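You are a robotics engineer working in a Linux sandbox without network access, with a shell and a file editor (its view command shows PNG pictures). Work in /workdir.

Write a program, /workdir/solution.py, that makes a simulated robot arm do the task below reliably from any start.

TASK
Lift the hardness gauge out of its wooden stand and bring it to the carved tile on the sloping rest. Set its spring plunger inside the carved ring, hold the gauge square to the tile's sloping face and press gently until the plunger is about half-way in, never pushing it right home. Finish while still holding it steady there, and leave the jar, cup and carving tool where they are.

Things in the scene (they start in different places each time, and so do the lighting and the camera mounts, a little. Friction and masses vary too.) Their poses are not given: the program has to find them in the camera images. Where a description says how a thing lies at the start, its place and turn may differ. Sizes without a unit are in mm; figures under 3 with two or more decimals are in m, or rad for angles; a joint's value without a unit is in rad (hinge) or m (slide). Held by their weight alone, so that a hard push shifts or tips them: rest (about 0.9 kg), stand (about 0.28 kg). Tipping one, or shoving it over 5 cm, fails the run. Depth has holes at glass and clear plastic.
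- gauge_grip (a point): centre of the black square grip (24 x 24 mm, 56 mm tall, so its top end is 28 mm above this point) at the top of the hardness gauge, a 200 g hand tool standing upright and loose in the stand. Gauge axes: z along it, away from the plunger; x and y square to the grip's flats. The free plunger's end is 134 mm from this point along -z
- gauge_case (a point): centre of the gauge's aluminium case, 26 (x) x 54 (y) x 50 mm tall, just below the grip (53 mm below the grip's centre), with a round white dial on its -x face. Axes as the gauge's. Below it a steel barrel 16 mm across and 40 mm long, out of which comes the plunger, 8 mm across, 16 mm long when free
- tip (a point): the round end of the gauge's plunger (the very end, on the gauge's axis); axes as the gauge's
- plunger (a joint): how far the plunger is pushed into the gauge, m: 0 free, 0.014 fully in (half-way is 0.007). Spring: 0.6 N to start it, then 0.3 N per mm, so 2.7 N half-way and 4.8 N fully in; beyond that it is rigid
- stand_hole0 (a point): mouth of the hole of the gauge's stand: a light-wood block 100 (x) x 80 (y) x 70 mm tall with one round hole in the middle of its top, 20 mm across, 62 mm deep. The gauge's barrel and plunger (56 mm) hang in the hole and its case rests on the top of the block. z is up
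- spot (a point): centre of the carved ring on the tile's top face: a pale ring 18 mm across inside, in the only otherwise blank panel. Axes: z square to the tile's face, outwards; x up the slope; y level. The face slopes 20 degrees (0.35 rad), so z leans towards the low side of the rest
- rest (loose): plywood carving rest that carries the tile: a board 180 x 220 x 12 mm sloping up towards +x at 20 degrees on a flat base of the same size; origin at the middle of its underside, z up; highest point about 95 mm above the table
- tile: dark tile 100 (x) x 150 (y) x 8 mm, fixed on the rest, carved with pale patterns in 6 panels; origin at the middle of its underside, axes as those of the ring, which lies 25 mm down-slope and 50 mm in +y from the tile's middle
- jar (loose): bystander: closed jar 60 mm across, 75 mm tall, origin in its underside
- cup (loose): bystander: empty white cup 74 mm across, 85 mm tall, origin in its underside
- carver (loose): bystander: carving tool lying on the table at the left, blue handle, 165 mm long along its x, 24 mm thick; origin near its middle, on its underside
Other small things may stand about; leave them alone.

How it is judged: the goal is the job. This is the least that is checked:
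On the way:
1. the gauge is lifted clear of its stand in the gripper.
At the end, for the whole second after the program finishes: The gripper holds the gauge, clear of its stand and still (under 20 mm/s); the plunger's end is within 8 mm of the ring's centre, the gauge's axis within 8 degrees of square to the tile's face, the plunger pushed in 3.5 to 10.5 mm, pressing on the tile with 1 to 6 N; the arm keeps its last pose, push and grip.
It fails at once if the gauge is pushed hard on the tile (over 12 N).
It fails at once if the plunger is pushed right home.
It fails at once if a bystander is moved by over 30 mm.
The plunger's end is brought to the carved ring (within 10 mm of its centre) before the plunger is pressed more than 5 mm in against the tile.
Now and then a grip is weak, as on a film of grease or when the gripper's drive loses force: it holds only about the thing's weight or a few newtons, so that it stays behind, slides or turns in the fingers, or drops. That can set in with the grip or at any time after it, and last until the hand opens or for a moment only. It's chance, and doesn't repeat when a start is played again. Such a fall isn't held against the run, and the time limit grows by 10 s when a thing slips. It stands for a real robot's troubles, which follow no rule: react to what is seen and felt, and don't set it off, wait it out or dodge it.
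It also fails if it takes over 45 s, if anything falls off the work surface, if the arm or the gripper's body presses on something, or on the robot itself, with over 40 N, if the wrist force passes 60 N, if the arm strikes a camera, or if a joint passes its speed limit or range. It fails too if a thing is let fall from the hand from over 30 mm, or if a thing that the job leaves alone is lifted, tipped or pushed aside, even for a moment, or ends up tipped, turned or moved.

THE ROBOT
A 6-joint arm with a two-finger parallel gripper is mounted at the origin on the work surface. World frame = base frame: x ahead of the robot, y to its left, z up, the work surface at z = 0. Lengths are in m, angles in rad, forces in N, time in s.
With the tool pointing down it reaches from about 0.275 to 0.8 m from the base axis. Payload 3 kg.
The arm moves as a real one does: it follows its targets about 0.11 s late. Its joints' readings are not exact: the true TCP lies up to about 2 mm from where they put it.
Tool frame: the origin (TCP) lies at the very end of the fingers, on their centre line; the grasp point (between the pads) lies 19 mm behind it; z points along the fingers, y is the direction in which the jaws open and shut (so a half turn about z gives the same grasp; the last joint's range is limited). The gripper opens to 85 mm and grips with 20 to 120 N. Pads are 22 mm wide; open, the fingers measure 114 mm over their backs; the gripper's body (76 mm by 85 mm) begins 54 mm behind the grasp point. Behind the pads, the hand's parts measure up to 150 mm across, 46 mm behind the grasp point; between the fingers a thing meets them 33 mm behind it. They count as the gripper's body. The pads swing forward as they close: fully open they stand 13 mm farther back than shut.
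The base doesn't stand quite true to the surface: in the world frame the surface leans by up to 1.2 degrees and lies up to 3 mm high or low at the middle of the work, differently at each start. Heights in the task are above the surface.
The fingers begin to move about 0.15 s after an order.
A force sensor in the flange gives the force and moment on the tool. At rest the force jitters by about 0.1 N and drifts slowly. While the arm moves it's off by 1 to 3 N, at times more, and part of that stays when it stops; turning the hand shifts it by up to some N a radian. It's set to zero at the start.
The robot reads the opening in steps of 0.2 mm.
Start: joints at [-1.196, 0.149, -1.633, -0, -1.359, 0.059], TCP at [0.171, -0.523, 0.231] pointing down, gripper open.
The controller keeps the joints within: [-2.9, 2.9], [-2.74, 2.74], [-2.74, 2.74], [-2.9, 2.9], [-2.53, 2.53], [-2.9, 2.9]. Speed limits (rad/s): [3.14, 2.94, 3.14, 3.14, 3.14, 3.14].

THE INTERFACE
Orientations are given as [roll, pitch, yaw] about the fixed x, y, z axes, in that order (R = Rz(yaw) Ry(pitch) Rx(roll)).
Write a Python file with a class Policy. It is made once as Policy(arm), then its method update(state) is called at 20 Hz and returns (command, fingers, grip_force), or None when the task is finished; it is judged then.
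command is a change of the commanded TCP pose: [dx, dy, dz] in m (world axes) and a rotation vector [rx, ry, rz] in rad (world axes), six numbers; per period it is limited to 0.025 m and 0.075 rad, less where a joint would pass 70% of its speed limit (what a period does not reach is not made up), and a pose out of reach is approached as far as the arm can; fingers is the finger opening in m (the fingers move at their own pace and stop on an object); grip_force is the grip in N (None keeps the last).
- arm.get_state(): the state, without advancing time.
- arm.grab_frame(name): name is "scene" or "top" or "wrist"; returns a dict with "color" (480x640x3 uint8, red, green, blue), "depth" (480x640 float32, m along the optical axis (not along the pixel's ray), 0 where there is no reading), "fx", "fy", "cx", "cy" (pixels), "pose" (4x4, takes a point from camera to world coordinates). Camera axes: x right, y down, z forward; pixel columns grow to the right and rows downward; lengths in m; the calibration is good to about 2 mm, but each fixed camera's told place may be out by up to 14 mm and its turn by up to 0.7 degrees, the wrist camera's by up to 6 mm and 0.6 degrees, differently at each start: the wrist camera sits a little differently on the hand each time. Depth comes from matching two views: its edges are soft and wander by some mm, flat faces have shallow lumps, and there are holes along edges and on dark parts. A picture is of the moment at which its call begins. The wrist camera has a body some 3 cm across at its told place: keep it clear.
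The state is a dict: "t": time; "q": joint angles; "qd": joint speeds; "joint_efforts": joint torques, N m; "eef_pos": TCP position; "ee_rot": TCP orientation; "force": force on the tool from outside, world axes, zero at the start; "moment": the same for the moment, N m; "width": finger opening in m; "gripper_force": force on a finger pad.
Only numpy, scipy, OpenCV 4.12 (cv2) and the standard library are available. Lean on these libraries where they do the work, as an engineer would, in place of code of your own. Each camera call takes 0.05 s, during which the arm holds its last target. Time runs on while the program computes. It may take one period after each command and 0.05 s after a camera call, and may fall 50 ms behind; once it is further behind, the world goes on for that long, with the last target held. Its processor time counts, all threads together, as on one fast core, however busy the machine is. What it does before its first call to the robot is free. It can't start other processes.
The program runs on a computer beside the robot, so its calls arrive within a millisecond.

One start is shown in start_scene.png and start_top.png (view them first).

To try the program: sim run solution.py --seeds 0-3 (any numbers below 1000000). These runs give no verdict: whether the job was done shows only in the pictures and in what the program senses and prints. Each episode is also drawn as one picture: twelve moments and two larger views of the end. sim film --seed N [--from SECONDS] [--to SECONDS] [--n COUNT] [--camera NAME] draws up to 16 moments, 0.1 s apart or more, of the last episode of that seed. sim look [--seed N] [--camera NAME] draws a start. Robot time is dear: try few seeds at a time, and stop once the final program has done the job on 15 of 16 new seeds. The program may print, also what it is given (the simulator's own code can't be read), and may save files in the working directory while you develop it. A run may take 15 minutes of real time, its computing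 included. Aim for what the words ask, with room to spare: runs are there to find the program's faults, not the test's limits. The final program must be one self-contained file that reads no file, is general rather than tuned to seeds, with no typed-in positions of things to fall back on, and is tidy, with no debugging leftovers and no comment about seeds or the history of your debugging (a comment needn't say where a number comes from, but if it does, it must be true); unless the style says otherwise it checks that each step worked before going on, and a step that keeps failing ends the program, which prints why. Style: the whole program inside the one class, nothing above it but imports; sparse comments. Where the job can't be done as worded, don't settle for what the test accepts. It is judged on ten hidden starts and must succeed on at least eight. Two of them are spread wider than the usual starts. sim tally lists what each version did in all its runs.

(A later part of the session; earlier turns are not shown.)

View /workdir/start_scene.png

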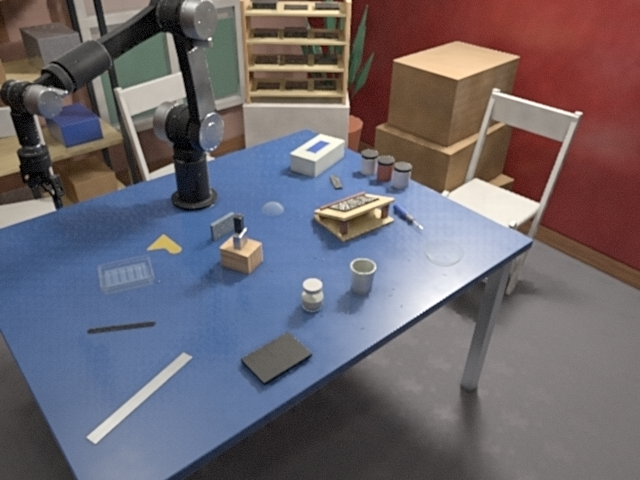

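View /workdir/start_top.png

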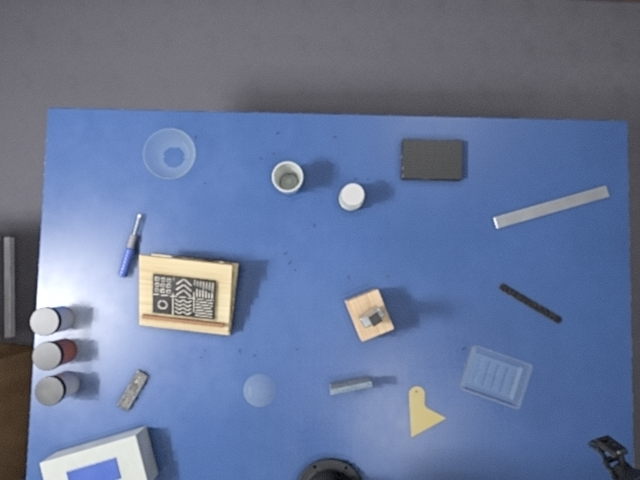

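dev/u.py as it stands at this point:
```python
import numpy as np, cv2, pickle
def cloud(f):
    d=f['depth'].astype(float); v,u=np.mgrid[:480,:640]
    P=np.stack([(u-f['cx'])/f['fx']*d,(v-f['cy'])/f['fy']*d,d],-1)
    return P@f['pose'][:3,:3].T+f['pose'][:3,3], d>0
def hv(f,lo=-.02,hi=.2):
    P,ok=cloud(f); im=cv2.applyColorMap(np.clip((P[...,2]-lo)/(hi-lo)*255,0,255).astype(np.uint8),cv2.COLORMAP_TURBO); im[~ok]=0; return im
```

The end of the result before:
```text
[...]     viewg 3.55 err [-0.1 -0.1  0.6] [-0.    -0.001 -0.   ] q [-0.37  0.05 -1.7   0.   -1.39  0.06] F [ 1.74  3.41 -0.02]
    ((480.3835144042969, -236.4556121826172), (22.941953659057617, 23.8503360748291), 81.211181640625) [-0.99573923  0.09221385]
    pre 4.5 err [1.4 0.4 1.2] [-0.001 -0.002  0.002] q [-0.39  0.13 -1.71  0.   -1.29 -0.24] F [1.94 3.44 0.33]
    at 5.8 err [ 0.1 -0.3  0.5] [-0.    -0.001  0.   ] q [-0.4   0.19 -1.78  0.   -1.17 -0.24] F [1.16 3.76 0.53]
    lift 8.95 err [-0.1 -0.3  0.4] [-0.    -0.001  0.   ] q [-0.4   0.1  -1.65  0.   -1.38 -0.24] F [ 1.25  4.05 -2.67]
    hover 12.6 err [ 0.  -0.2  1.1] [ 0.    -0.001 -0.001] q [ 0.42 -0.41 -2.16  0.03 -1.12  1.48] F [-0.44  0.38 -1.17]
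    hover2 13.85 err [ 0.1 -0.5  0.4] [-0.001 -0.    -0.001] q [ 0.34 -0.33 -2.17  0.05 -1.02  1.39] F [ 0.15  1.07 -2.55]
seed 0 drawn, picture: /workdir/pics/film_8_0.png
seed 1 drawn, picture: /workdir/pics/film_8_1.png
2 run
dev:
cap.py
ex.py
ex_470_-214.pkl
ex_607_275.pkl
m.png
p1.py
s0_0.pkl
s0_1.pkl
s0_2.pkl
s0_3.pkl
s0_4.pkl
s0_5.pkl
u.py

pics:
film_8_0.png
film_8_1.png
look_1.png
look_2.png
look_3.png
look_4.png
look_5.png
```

```bash
cd /workdir/dev; cat > p2.py <<'E'
from u import *
import sys
for i,fn in enumerate(('ex_607_275.pkl','ex_470_-214.pkl')):
  log,fr=pickle.load(open(fn,'rb'))
  ims=[fr[k]['color'][...,::-1] for k in ('g1','g2','g4','h1','h2','h4')]
  def dv(f):
    im=cv2.applyColorMap(np.clip((f['depth']-.1)/.25*255,0,255).astype(np.uint8),cv2.COLORMAP_TURBO); im[f['depth']==0]=0; return im
  ds=[dv(fr[k]) for k in ('g2','h2','h4')]
  cv2.imwrite(f'm{i}.png',np.vstack([np.hstack(ims[:3]),np.hstack(ims[3:]),np.hstack(ds)]))
  for l in log:
    if l['tag'] in('press','hold','close') and round(l['t']*20)%3==0: print(l['tag'],round(l['t'],2),np.round(l['eef_pos']*1e3,1),np.round(l['force'],2),np.round(l['moment'],3),round(l['width'],4),round(l['gripper_force'],1))
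E
python3 p2.py; python3 -c "import matplotlib"
```

View /workdir/dev/m0.png

View /workdir/dev/m1.png

View /workdir/pics/film_8_0.png

```text
close 8.25 [600.7 276.  139.3] [-6.09 -4.79  0.51] [-0.152  0.212  0.067] 0.085 0.0
close 8.4 [600.7 276.  139.3] [-6.2  -4.81  0.14] [-0.164  0.218  0.069] 0.0794 0.0
close 8.55 [600.7 276.  139.3] [-6.37 -4.61  0.15] [-0.156  0.211  0.079] 0.0586 0.0
close 8.7 [600.7 276.  139.3] [-6.03 -4.6   0.2 ] [-0.164  0.222  0.062] 0.0357 0.0
close 8.85 [600.7 276.  139.4] [-5.97 -4.51  9.91] [0.034 0.282 0.065] 0.0234 60.0
close 9.0 [600.7 276.  139.4] [-6.31 -4.57 10.4 ] [0.126 0.345 0.06 ] 0.0234 60.0
close 9.15 [600.7 276.  139.4] [-6.33 -4.72 10.4 ] [0.116 0.368 0.055] 0.0234 60.0
close 9.3 [600.7 276.  139.4] [-6.28 -4.72 10.51] [0.121 0.353 0.063] 0.0234 60.0
press 18.0 [ 485.1 -230.5  200.1] [-5.   -7.98 -2.71] [-0.14   0.481 -0.005] 0.0234 58.7
press 18.15 [ 485.7 -230.7  200.3] [-4.97 -8.05 -3.18] [-0.131  0.471 -0.   ] 0.0234 58.7
press 18.3 [ 486.1 -230.8  199.7] [-4.61 -8.53 -3.27] [-0.14   0.48   0.007] 0.0234 58.7
press 18.45 [ 486.4 -231.   198.6] [-5.59 -8.71 -2.72] [-0.141  0.487  0.003] 0.0234 58.7
press 18.6 [ 486.3 -230.9  197.1] [-5.6  -8.21 -2.81] [-0.131  0.478 -0.016] 0.0234 58.7
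press 18.75 [ 486.6 -231.   196.3] [-5.91 -8.   -3.44] [-0.136  0.512  0.001] 0.0234 58.7
press 18.9 [ 486.9 -231.1  195.5] [-5.03 -8.35 -3.45] [-0.152  0.469 -0.001] 0.0234 58.7
press 19.05 [ 487.2 -231.2  194.7] [-4.54 -8.71 -3.26] [-0.157  0.464  0.   ] 0.0234 58.7
press 19.2 [ 487.4 -231.3  193.8] [-5.27 -7.86 -3.06] [-0.117  0.496 -0.004] 0.0234 58.7
press 19.35 [ 487.7 -231.4  193. ] [-5.82 -8.06 -3.72] [-0.131  0.501 -0.   ] 0.0234 58.7
press 19.5 [ 487.9 -231.4  192.1] [-5.42 -7.76 -3.22] [-0.12   0.481  0.001] 0.0234 58.7
press 19.65 [ 488.1 -231.5  191.2] [-5.07 -7.19 -2.42] [-0.095  0.476  0.012] 0.0234 58.7
press 19.8 [ 488.3 -231.8  190.4] [-5.21 -7.37 -2.52] [-0.114  0.479 -0.012] 0.0234 58.7
press 19.95 [ 488.5 -232.   189.6] [-5.72 -7.96 -2.56] [-0.113  0.512  0.005] 0.0234 58.7
press 20.1 [ 488.8 -232.1  188.7] [-5.47 -7.41 -2.55] [-0.102  0.493  0.004] 0.0234 58.7
press 20.25 [ 489.  -232.2  187.9] [-5.48 -7.63 -3.1 ] [-0.122  0.495 -0.001] 0.0234 58.7
press 20.4 [ 489.2 -232.3  187. ] [-5.52 -8.38 -2.82] [-0.144  0.488  0.   ] 0.0234 58.7
press 20.55 [ 489.5 -232.3  186.1] [-4.71 -8.38 -3.36] [-0.141  0.457 -0.007] 0.0234 58.7
press 20.7 [ 489.5 -232.9  185.3] [-4.78 -7.72 -3.43] [-0.131  0.463 -0.005] 0.0234 58.7
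press 20.85 [ 489.6 -233.3  184.4] [-5.42 -8.09 -2.37] [-0.133  0.477 -0.003] 0.0234 58.7
press 21.0 [ 489.8 -233.4  183.5] [-5.8  -7.81 -2.73] [-0.111  0.498 -0.01 ] 0.0234 58.7
press 21.15 [ 490.  -233.5  182.7] [-5.35 -7.76 -2.86] [-0.11   0.492 -0.005] 0.0234 58.7
press 21.3 [ 490.3 -233.6  181.8] [-5.96 -7.06 -2.77] [-0.099  0.508  0.016] 0.0234 58.7
press 21.45 [ 490.5 -233.7  180.9] [-5.45 -7.13 -2.79] [-0.089  0.503 -0.003] 0.0234 58.7
press 21.6 [ 490.8 -233.8  180.1] [-4.98 -7.68 -3.25] [-0.122  0.485 -0.001] 0.0234 58.7
press 21.75 [ 491.  -233.8  179.2] [-5.24 -6.55 -3.34] [-0.102  0.479  0.005] 0.0234 58.7
press 21.9 [ 491.3 -233.9  178.4] [-5.69 -7.46 -1.91] [-0.118  0.538 -0.012] 0.0234 58.7
press 22.05 [ 491.5 -234.   177.5] [-6.39 -7.44 -1.41] [-0.137  0.582 -0.018] 0.0234 58.7
press 22.2 [ 491.7 -234.1  176.7] [-6.17 -7.68 -1.84] [-0.19   0.599 -0.032] 0.0234 58.8
press 22.35 [ 492.  -234.2  175.8] [-6.31 -7.26 -1.39] [-0.186  0.602 -0.036] 0.0234 58.8
hold 22.5 [ 492.2 -234.2  175. ] [-6.01 -7.52 -1.2 ] [-0.21   0.583 -0.041] 0.0234 58.8
hold 22.65 [ 492.2 -234.3  174.9] [-6.08 -7.89 -1.01] [-0.215  0.584 -0.043] 0.0234 58.8
hold 22.8 [ 492.2 -234.3  174.9] [-6.04 -7.62 -1.18] [-0.223  0.576 -0.024] 0.0234 58.8
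hold 22.95 [ 492.2 -234.3  174.9] [-6.03 -7.67 -1.1 ] [-0.22   0.583 -0.043] 0.0234 58.8
hold 23.1 [ 492.2 -234.3  174.9] [-6.09 -7.58 -1.17] [-0.209  0.563 -0.042] 0.0234 58.8
hold 23.25 [ 492.3 -233.9  174.8] [-6.6  -7.35 -0.93] [-0.218  0.582 -0.027] 0.0234 58.8
hold 23.4 [ 492.3 -233.9  174.8] [-6.63 -7.37 -0.78] [-0.209  0.58  -0.032] 0.0234 58.8
close 6.0 [ 481.3 -236.7  136. ] [0.73 3.53 0.51] [ 0.014 -0.019  0.066] 0.085 0.0
close 6.15 [ 481.3 -236.7  136. ] [1.06 3.77 0.51] [ 0.017 -0.01   0.061] 0.0658 0.0
close 6.3 [ 481.3 -236.7  136. ] [1.17 3.69 0.43] [ 0.02  -0.022  0.062] 0.0435 0.0
close 6.45 [ 481.4 -236.7  136.1] [1.48 3.32 9.89] [ 0.051 -0.025  0.085] 0.0234 59.8
close 6.6 [ 481.3 -236.7  136.1] [2.25 3.8  7.95] [ 0.119 -0.048  0.086] 0.0234 59.6
close 6.75 [ 481.3 -236.7  136.1] [2.17 3.81 8.05] [ 0.124 -0.049  0.08 ] 0.0234 59.6
close 6.9 [ 481.4 -236.7  136.1] [2.   3.69 8.02] [ 0.135 -0.045  0.083] 0.0234 59.6
close 7.05 [ 481.3 -236.7  136.1] [2.21 3.49 7.86] [ 0.121 -0.049  0.071] 0.0234 59.6
press 14.55 [430.6 133.5 194.9] [-0.21  1.02 -2.75] [-0.178  0.325  0.014] 0.0234 58.9
press 14.7 [431.5 133.7 195.1] [ 0.6   1.14 -1.87] [-0.164  0.279 -0.   ] 0.0234 58.9
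press 14.85 [431.1 133.6 193.4] [-0.16  1.25 -2.01] [-0.176  0.316  0.012] 0.0234 58.9
press 15.0 [431.4 133.7 192.2] [-0.06  0.29 -2.1 ] [-0.178  0.317  0.007] 0.0234 58.9
press 15.15 [431.6 133.7 191.4] [-0.64 -0.32 -1.99] [-0.179  0.318 -0.01 ] 0.0234 58.9
press 15.3 [431.9 133.8 190.5] [-0.63  0.57 -2.76] [-0.169  0.306 -0.006] 0.0234 58.9
press 15.45 [432.1 133.9 189.6] [ 0.17 -0.03 -2.11] [-0.176  0.312 -0.001] 0.0234 58.9
press 15.6 [432.4 133.9 188.8] [-0.3  -0.14 -2.61] [-0.18   0.298 -0.001] 0.0234 58.9
press 15.75 [432.6 134.  187.9] [-0.86  0.74 -2.55] [-0.165  0.313 -0.01 ] 0.0234 58.9
press 15.9 [432.8 134.1 187. ] [-0.88  0.63 -2.82] [-0.163  0.315 -0.004] 0.0234 58.9
press 16.05 [433.1 134.1 186.2] [-0.98  0.19 -1.95] [-0.21   0.296 -0.036] 0.0234 58.9
press 16.2 [433.2 134.5 185.3] [-0.97  0.05 -1.92] [-0.178  0.308 -0.008] 0.0234 58.9
press 16.35 [433.4 134.7 184.4] [-0.57  0.06 -2.14] [-0.17   0.326 -0.005] 0.0234 58.9
press 16.5 [433.4 135.4 183.5] [-0.36  0.21 -2.12] [-0.169  0.32  -0.005] 0.0234 58.9
press 16.65 [433.6 135.7 182.7] [-0.4   0.79 -1.67] [-0.174  0.308  0.008] 0.0234 58.9
press 16.8 [433.8 135.7 181.8] [-0.65  0.13 -1.76] [-0.196  0.307  0.   ] 0.0234 58.9
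press 16.95 [434.1 135.8 181. ] [-0.86  0.28 -1.91] [-0.189  0.323 -0.003] 0.0234 58.9
press 17.1 [434.3 135.9 180.1] [-0.44  0.64 -1.97] [-0.175  0.317  0.001] 0.0234 58.9
press 17.25 [434.5 136.  179.3] [-0.57  0.9  -1.17] [-0.177  0.33  -0.002] 0.0234 58.9
press 17.4 [434.7 136.1 178.4] [-0.42  0.34 -1.12] [-0.156  0.373  0.02 ] 0.0234 59.0
press 17.55 [435.  136.3 177.6] [-0.67  0.56 -0.94] [-0.139  0.385  0.022] 0.0234 59.0
press 17.7 [435.2 136.4 176.7] [-0.69  1.03 -1.14] [-0.115  0.381  0.033] 0.0234 59.1
press 17.85 [435.4 136.5 175.8] [-0.39  1.39  0.03] [-0.109  0.387  0.034] 0.0234 59.1
hold 18.0 [435.6 136.6 175. ] [-1.17  1.02  0.19] [-0.086  0.394  0.037] 0.0234 59.1
hold 18.15 [435.7 136.6 174.6] [-1.08  0.73 -0.09] [-0.074  0.38   0.045] 0.0234 59.1
hold 18.3 [435.7 136.6 174.6] [-1.05  0.76  0.1 ] [-0.075  0.378  0.04 ] 0.0234 59.1
hold 18.45 [435.7 136.6 174.6] [-1.38  0.88  0.17] [-0.076  0.375  0.034] 0.0234 59.1
hold 18.6 [435.7 136.6 174.6] [-1.3   0.81  0.13] [-0.074  0.373  0.037] 0.0234 59.1
hold 18.75 [435.7 136.6 174.6] [-1.03  0.6   0.24] [-0.073  0.378  0.038] 0.0234 59.1
hold 18.9 [435.7 136.6 174.6] [-1.    0.64  0.32] [-0.064  0.386  0.034] 0.0234 59.1
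Traceback (most recent call last):
  File "<string>", line 1, in <module>
    import matplotlib
ModuleNotFoundError: No module named 'matplotlib'
```

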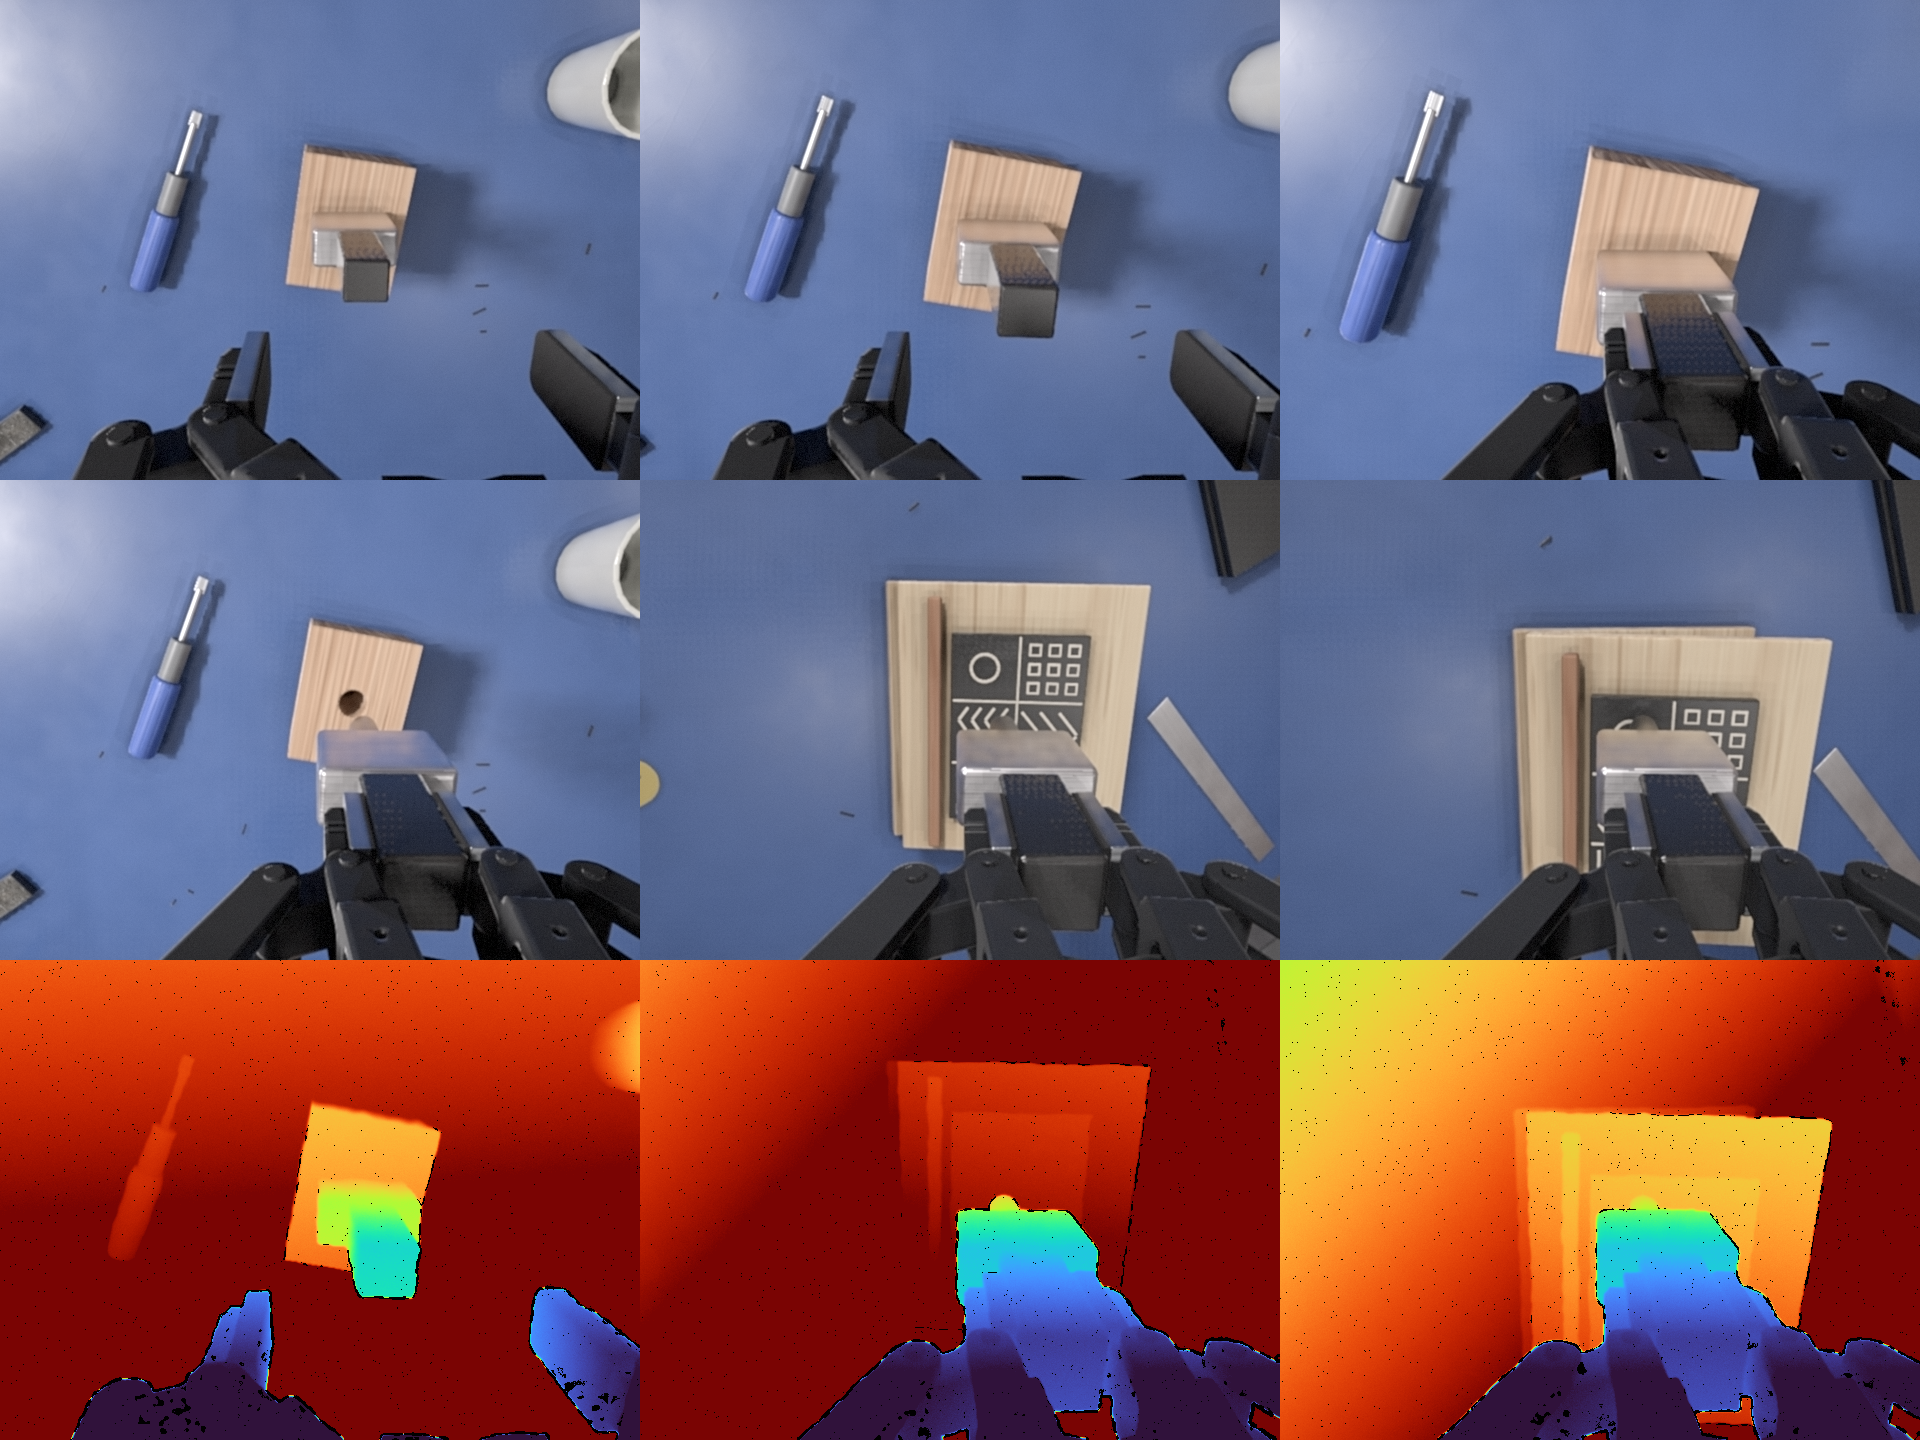

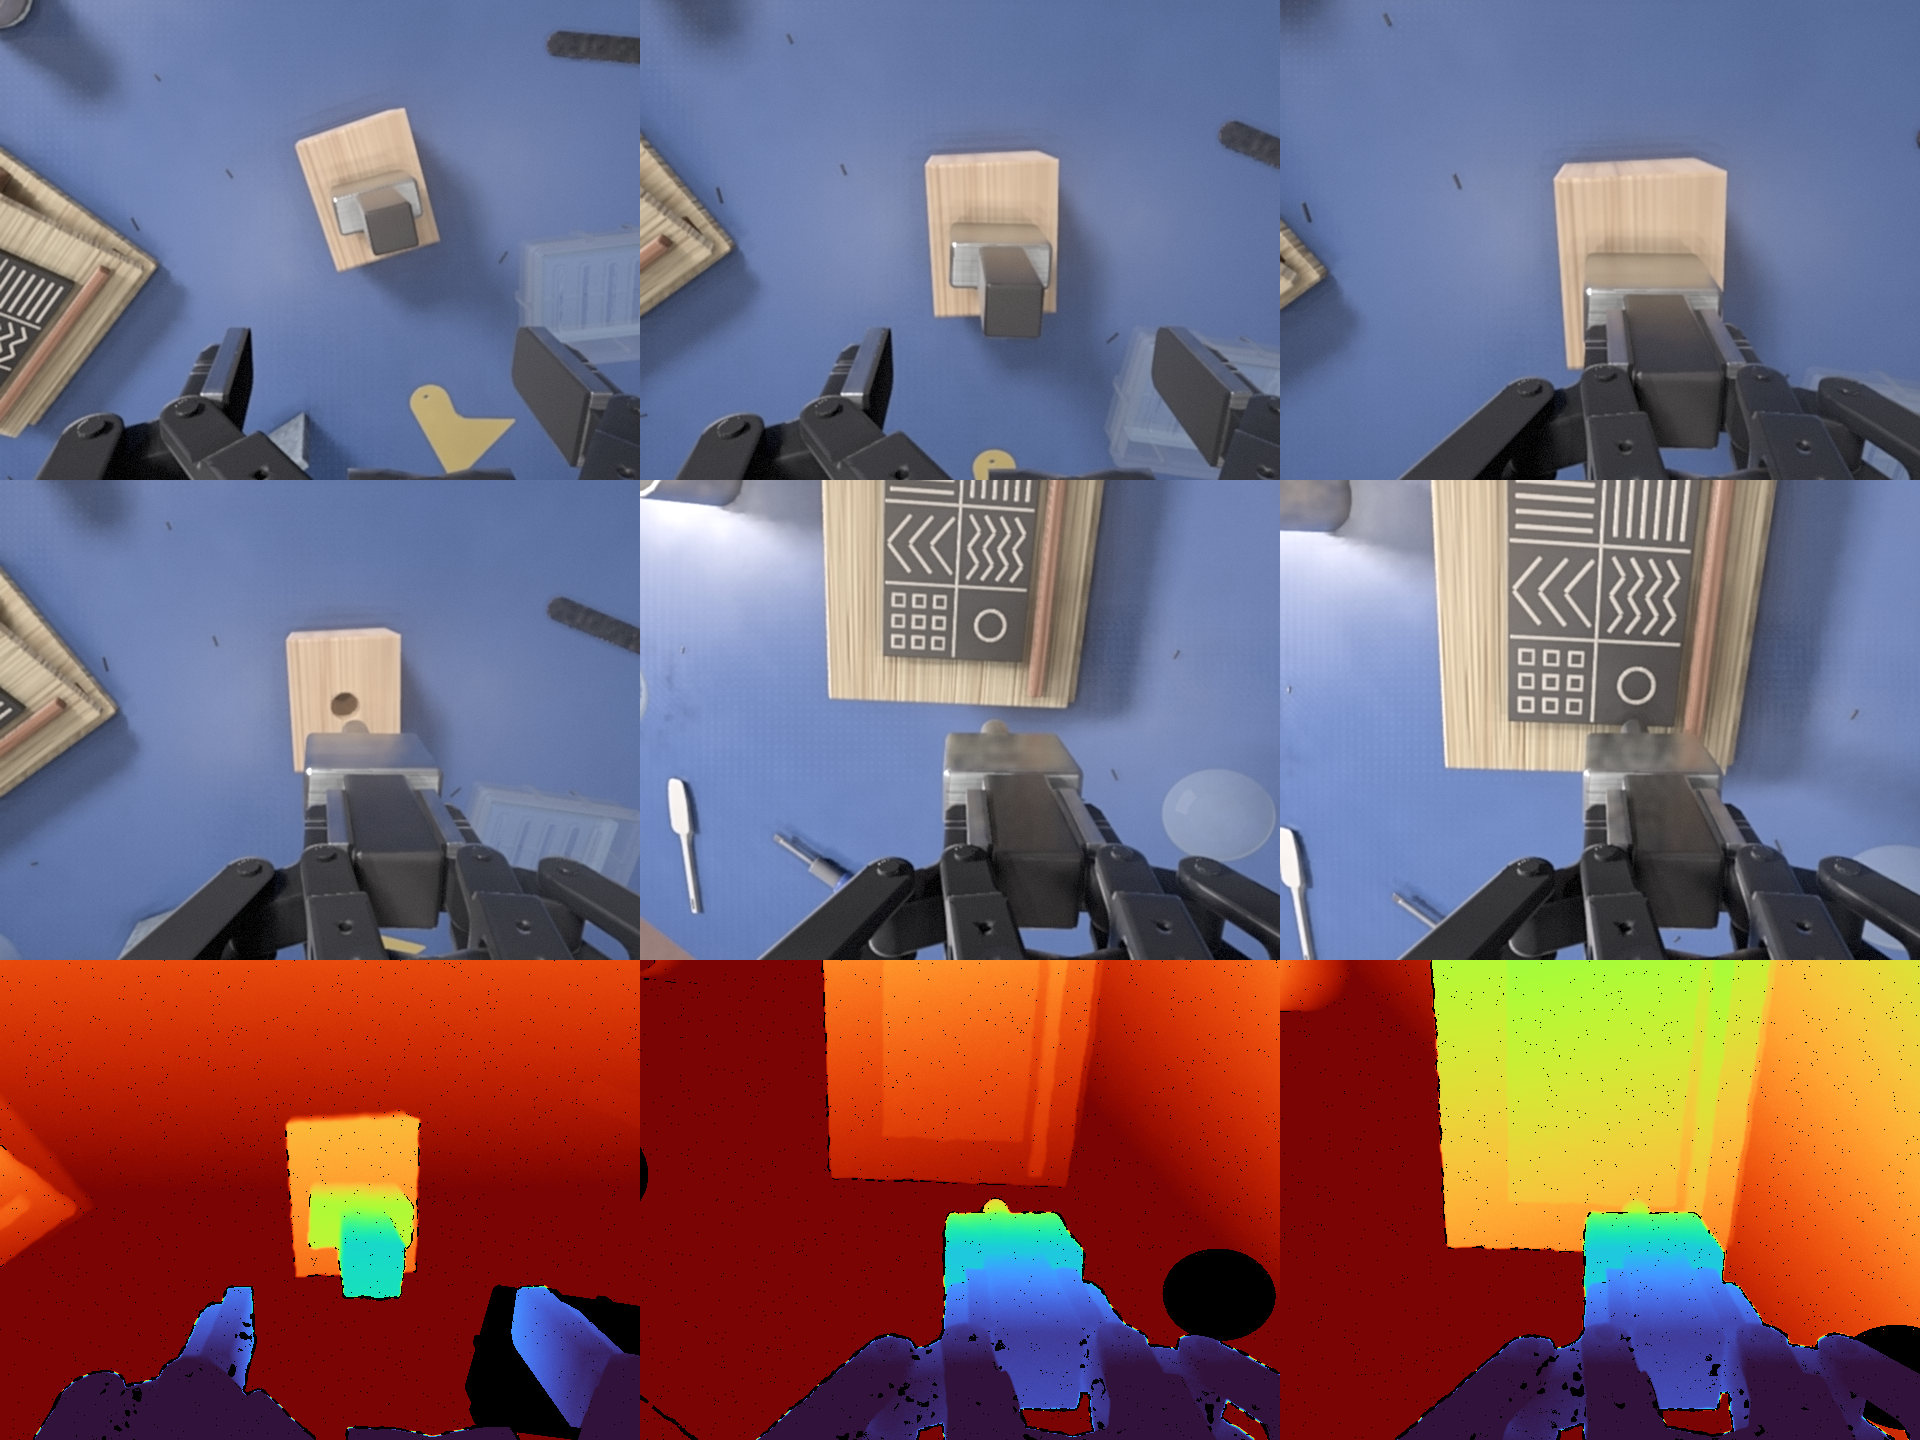

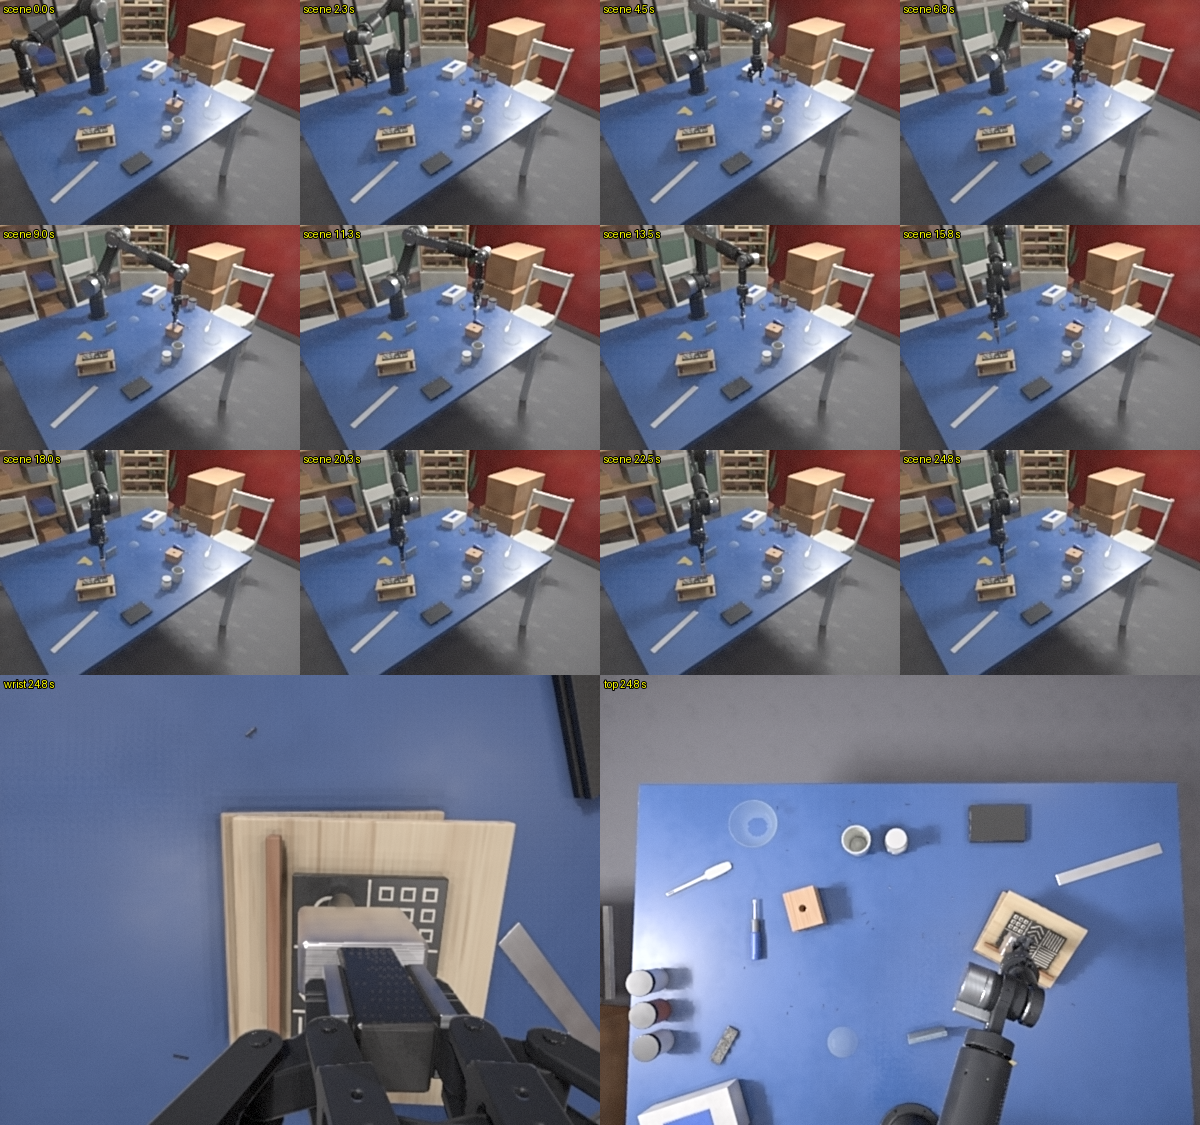

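```bash
cd /workdir/dev; cat > kin.py <<'E'
from u import *
from scipy.spatial.transform import Rotation as R
from scipy.optimize import least_squares
L=[]
for fn in ('ex_607_275.pkl','ex_470_-214.pkl'): L+=pickle.load(open(fn,'rb'))[0][::4]
def fk(q,a):
    r=lambda ax,t:R.from_euler(ax,t).as_matrix()
    R1=r('z',q[0]);R2=R1@r('y',q[1]);R3=R2@r('y',-q[2]);R4=R3@r('z',a[-1]*q[3]);R5=R4@r('y',-q[4]);R6=R5@r('z',q[5])@r('z',np.pi)
    return R1@[a[4],a[5],a[0]]+R2@[a[6],0,a[1]]+R3@[a[7],0,a[2]]+R6@[0,0,a[3]]+R5@[a[8],0,0],R6
for sg in(1,-1):
  def res(a): return np.concatenate([fk(l['q'],np.r_[a,sg])[0]-l['eef_pos'] for l in L])
  s=least_squares(res,[.3,.4,.3,.3,0,0,0,0,0]);print(sg,np.round(s.x,4),abs(s.fun).max(), max(R.from_matrix(fk(l['q'],np.r_[s.x,sg])[1].T@R.from_euler('xyz',l['ee_rot']).as_matrix()).magnitude() for l in L))
E
python3 kin.py
cat > p3.py <<'E'
from u import *
from scipy.spatial.transform import Rotation as R
rows=[]
for fn in ('ex_607_275.pkl','ex_470_-214.pkl'):
  log,fr=pickle.load(open(fn,'rb'))
  for k in ('w0','h3'):
    f=dict(fr[k]);st=f['st']
    T=np.eye(4);T[:3,:3]=R.from_euler('xyz',st['ee_rot']).as_matrix();T[:3,3]=st['eef_pos']
    f['pose']=np.linalg.inv(T)@f['pose']
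    P,ok=cloud(f); p=P[ok]*1000; p=p[(abs(p[:,0])<40)&(abs(p[:,1])<60)]
    im=np.full((900,900,3),255,np.uint8)
    for (a,ox) in ((1,260),(0,720)):
      u=(p[:,a]*4+ox).astype(int);v=(p[:,2]*4+280).astype(int);m=(u>=0)&(u<900)&(v>=0)&(v<900)
      im[v[m],u[m]]=np.where(abs(p[m,1:2])>11,(200,0,0),(0,0,200))
      for z in range(-60,150,10): cv2.drawMarker(im,(ox,280+4*z),(0,150,0),markerSize=20 if z==0 else 6)
    rows.append(im)
cv2.imwrite('m.png',np.vstack([np.hstack(rows[:2]),np.hstack(rows[2:])]))
E
python3 p3.py
```

View /workdir/dev/m.png

```text
1 [ 2.844e-01  3.787e-01  5.051e-01  3.220e-01 -1.700e-03 -3.230e-02
 -4.200e-03  3.000e-04 -4.700e-03] 0.005632789995475257 2.4584040832596177e-10
-1 [ 0.1532  0.3408  0.5056  0.2194 -0.04   -0.0318 -0.0144 -0.0631 -0.0507] 0.05661119601677723 0.23012981488671674
```

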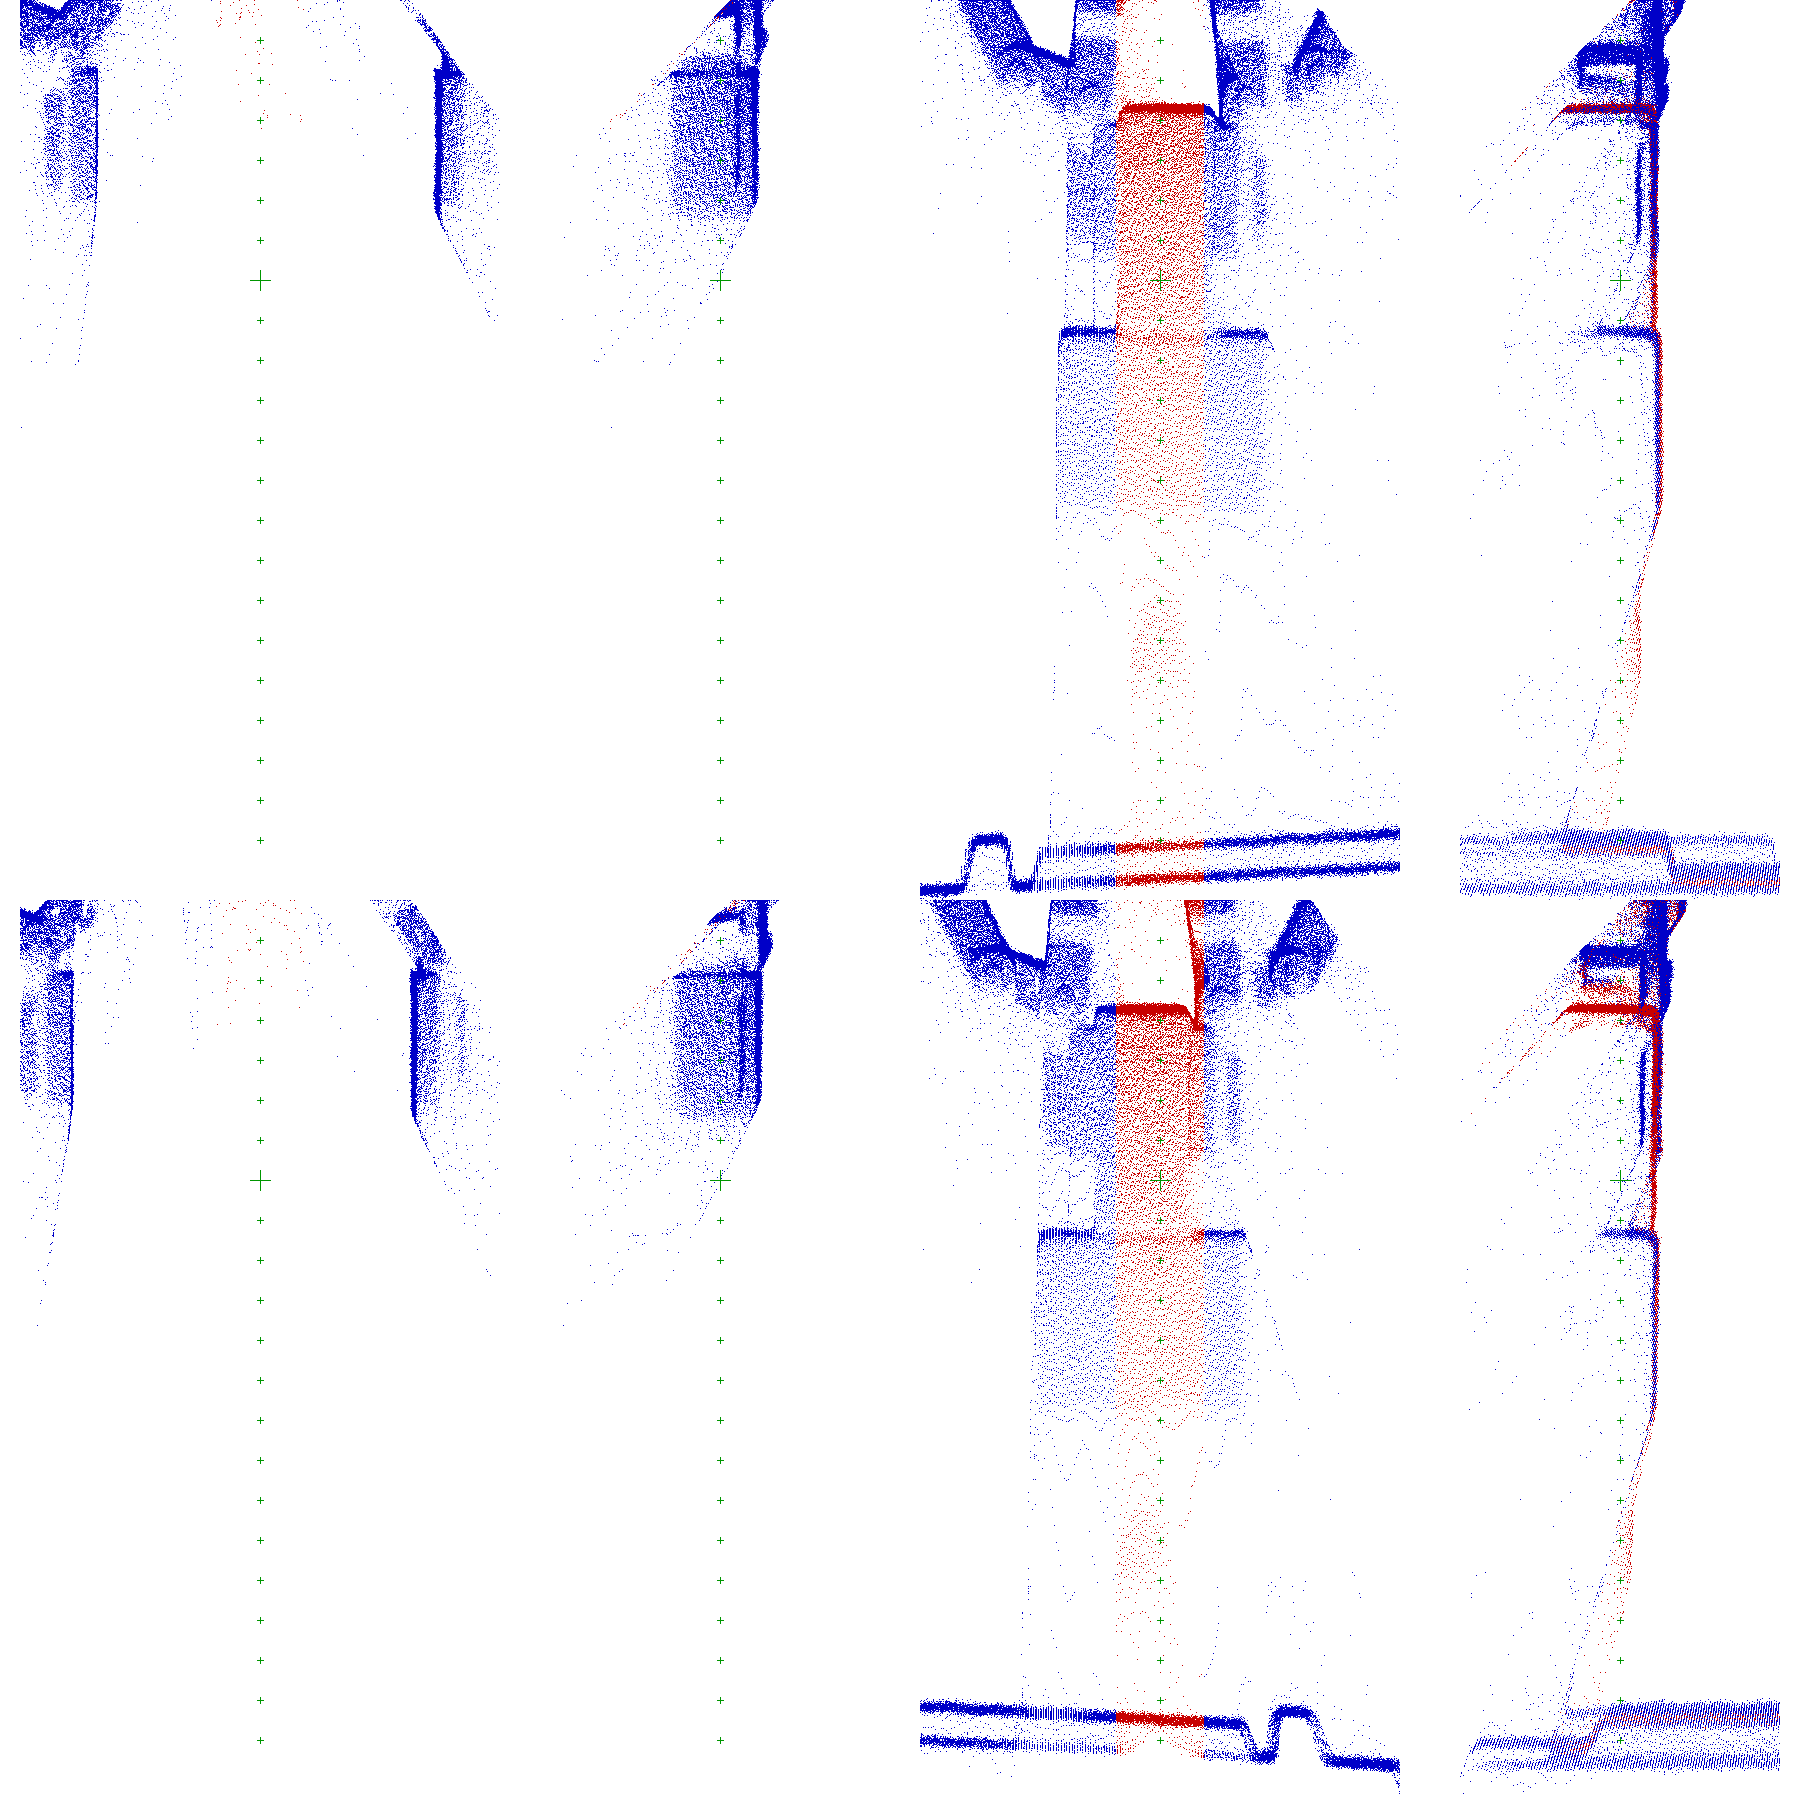

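```bash
cd /workdir/dev; cat > kin.py <<'E'
from u import *
from scipy.spatial.transform import Rotation as R
L=[]
for fn in ('ex_607_275.pkl','ex_470_-214.pkl'): L+=pickle.load(open(fn,'rb'))[0][::2]
def fr(q):
    r=lambda ax,t:R.from_euler(ax,t).as_matrix()
    R1=r('z',q[0]);R2=R1@r('y',q[1]);R3=R2@r('y',-q[2]);R4=R3@r('z',q[3]);R5=R4@r('y',-q[4]);R6=R5@r('z',q[5])@r('z',np.pi)
    return np.hstack([R1,R2[:,[0,2]],R3[:,[0,2]],R4[:,:2],R5[:,[0,2]],R6[:,:2]])
A=np.vstack([fr(l['q']) for l in L]);b=np.concatenate([l['eef_pos'] for l in L])
x=np.linalg.lstsq(A,b,rcond=None)[0];print(np.round(x,5),abs(A@x-b).max())
for k in range(6):
  d=pickle.load(open(f's0_{k}.pkl','rb'))
  T=np.eye(4);T[:3,:3]=R.from_euler('xyz',d['st']['ee_rot']).as_matrix();T[:3,3]=d['st']['eef_pos']
  f=dict(d['wrist']);f['pose']=np.linalg.inv(T)@f['pose']
  P,ok=cloud(f); p=P[ok&(f['depth']<.2)]*1000
  m=p[(p[:,2]>-42)&(p[:,2]<-24)]; a=m[m[:,1]>0]; b=m[m[:,1]<0]
  def mode(v):
    h,e=np.histogram(v,np.arange(-70,70,.25)); from scipy.ndimage import gaussian_filter1d as g
    return e[np.argmax(g(h*1.,2))]+.125
  xa=mode(b[:,0]); ya=mode(a[:,1]); yb=mode(b[b[:,0]<xa-6][:,1]); 
  t=p[(p[:,1]>ya+2)&(p[:,1]<ya+6)&(p[:,0]<xa-3)&(p[:,0]>xa-15)&(p[:,2]>-62)]
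  print(xa,ya,yb,ya-yb,mode(t[:,2]),len(t))
E
python3 kin.py
```

```text
[ 0.       0.01808  0.28299 -0.       0.37683 -0.       0.5043   0.
 -0.05044 -0.       0.31857  0.       0.     ] 8.881784197001252e-16
8.625 44.625 -40.875 85.5 -52.125 360
7.625 43.125 -42.125 85.25 -50.375 214
12.125 43.125 -42.625 85.75 -52.375 239
9.375 38.625 -47.125 85.75 -51.375 130
12.875 42.625 -42.625 85.25 -45.875 110
16.125 43.875 -41.375 85.25 -47.625 171
```

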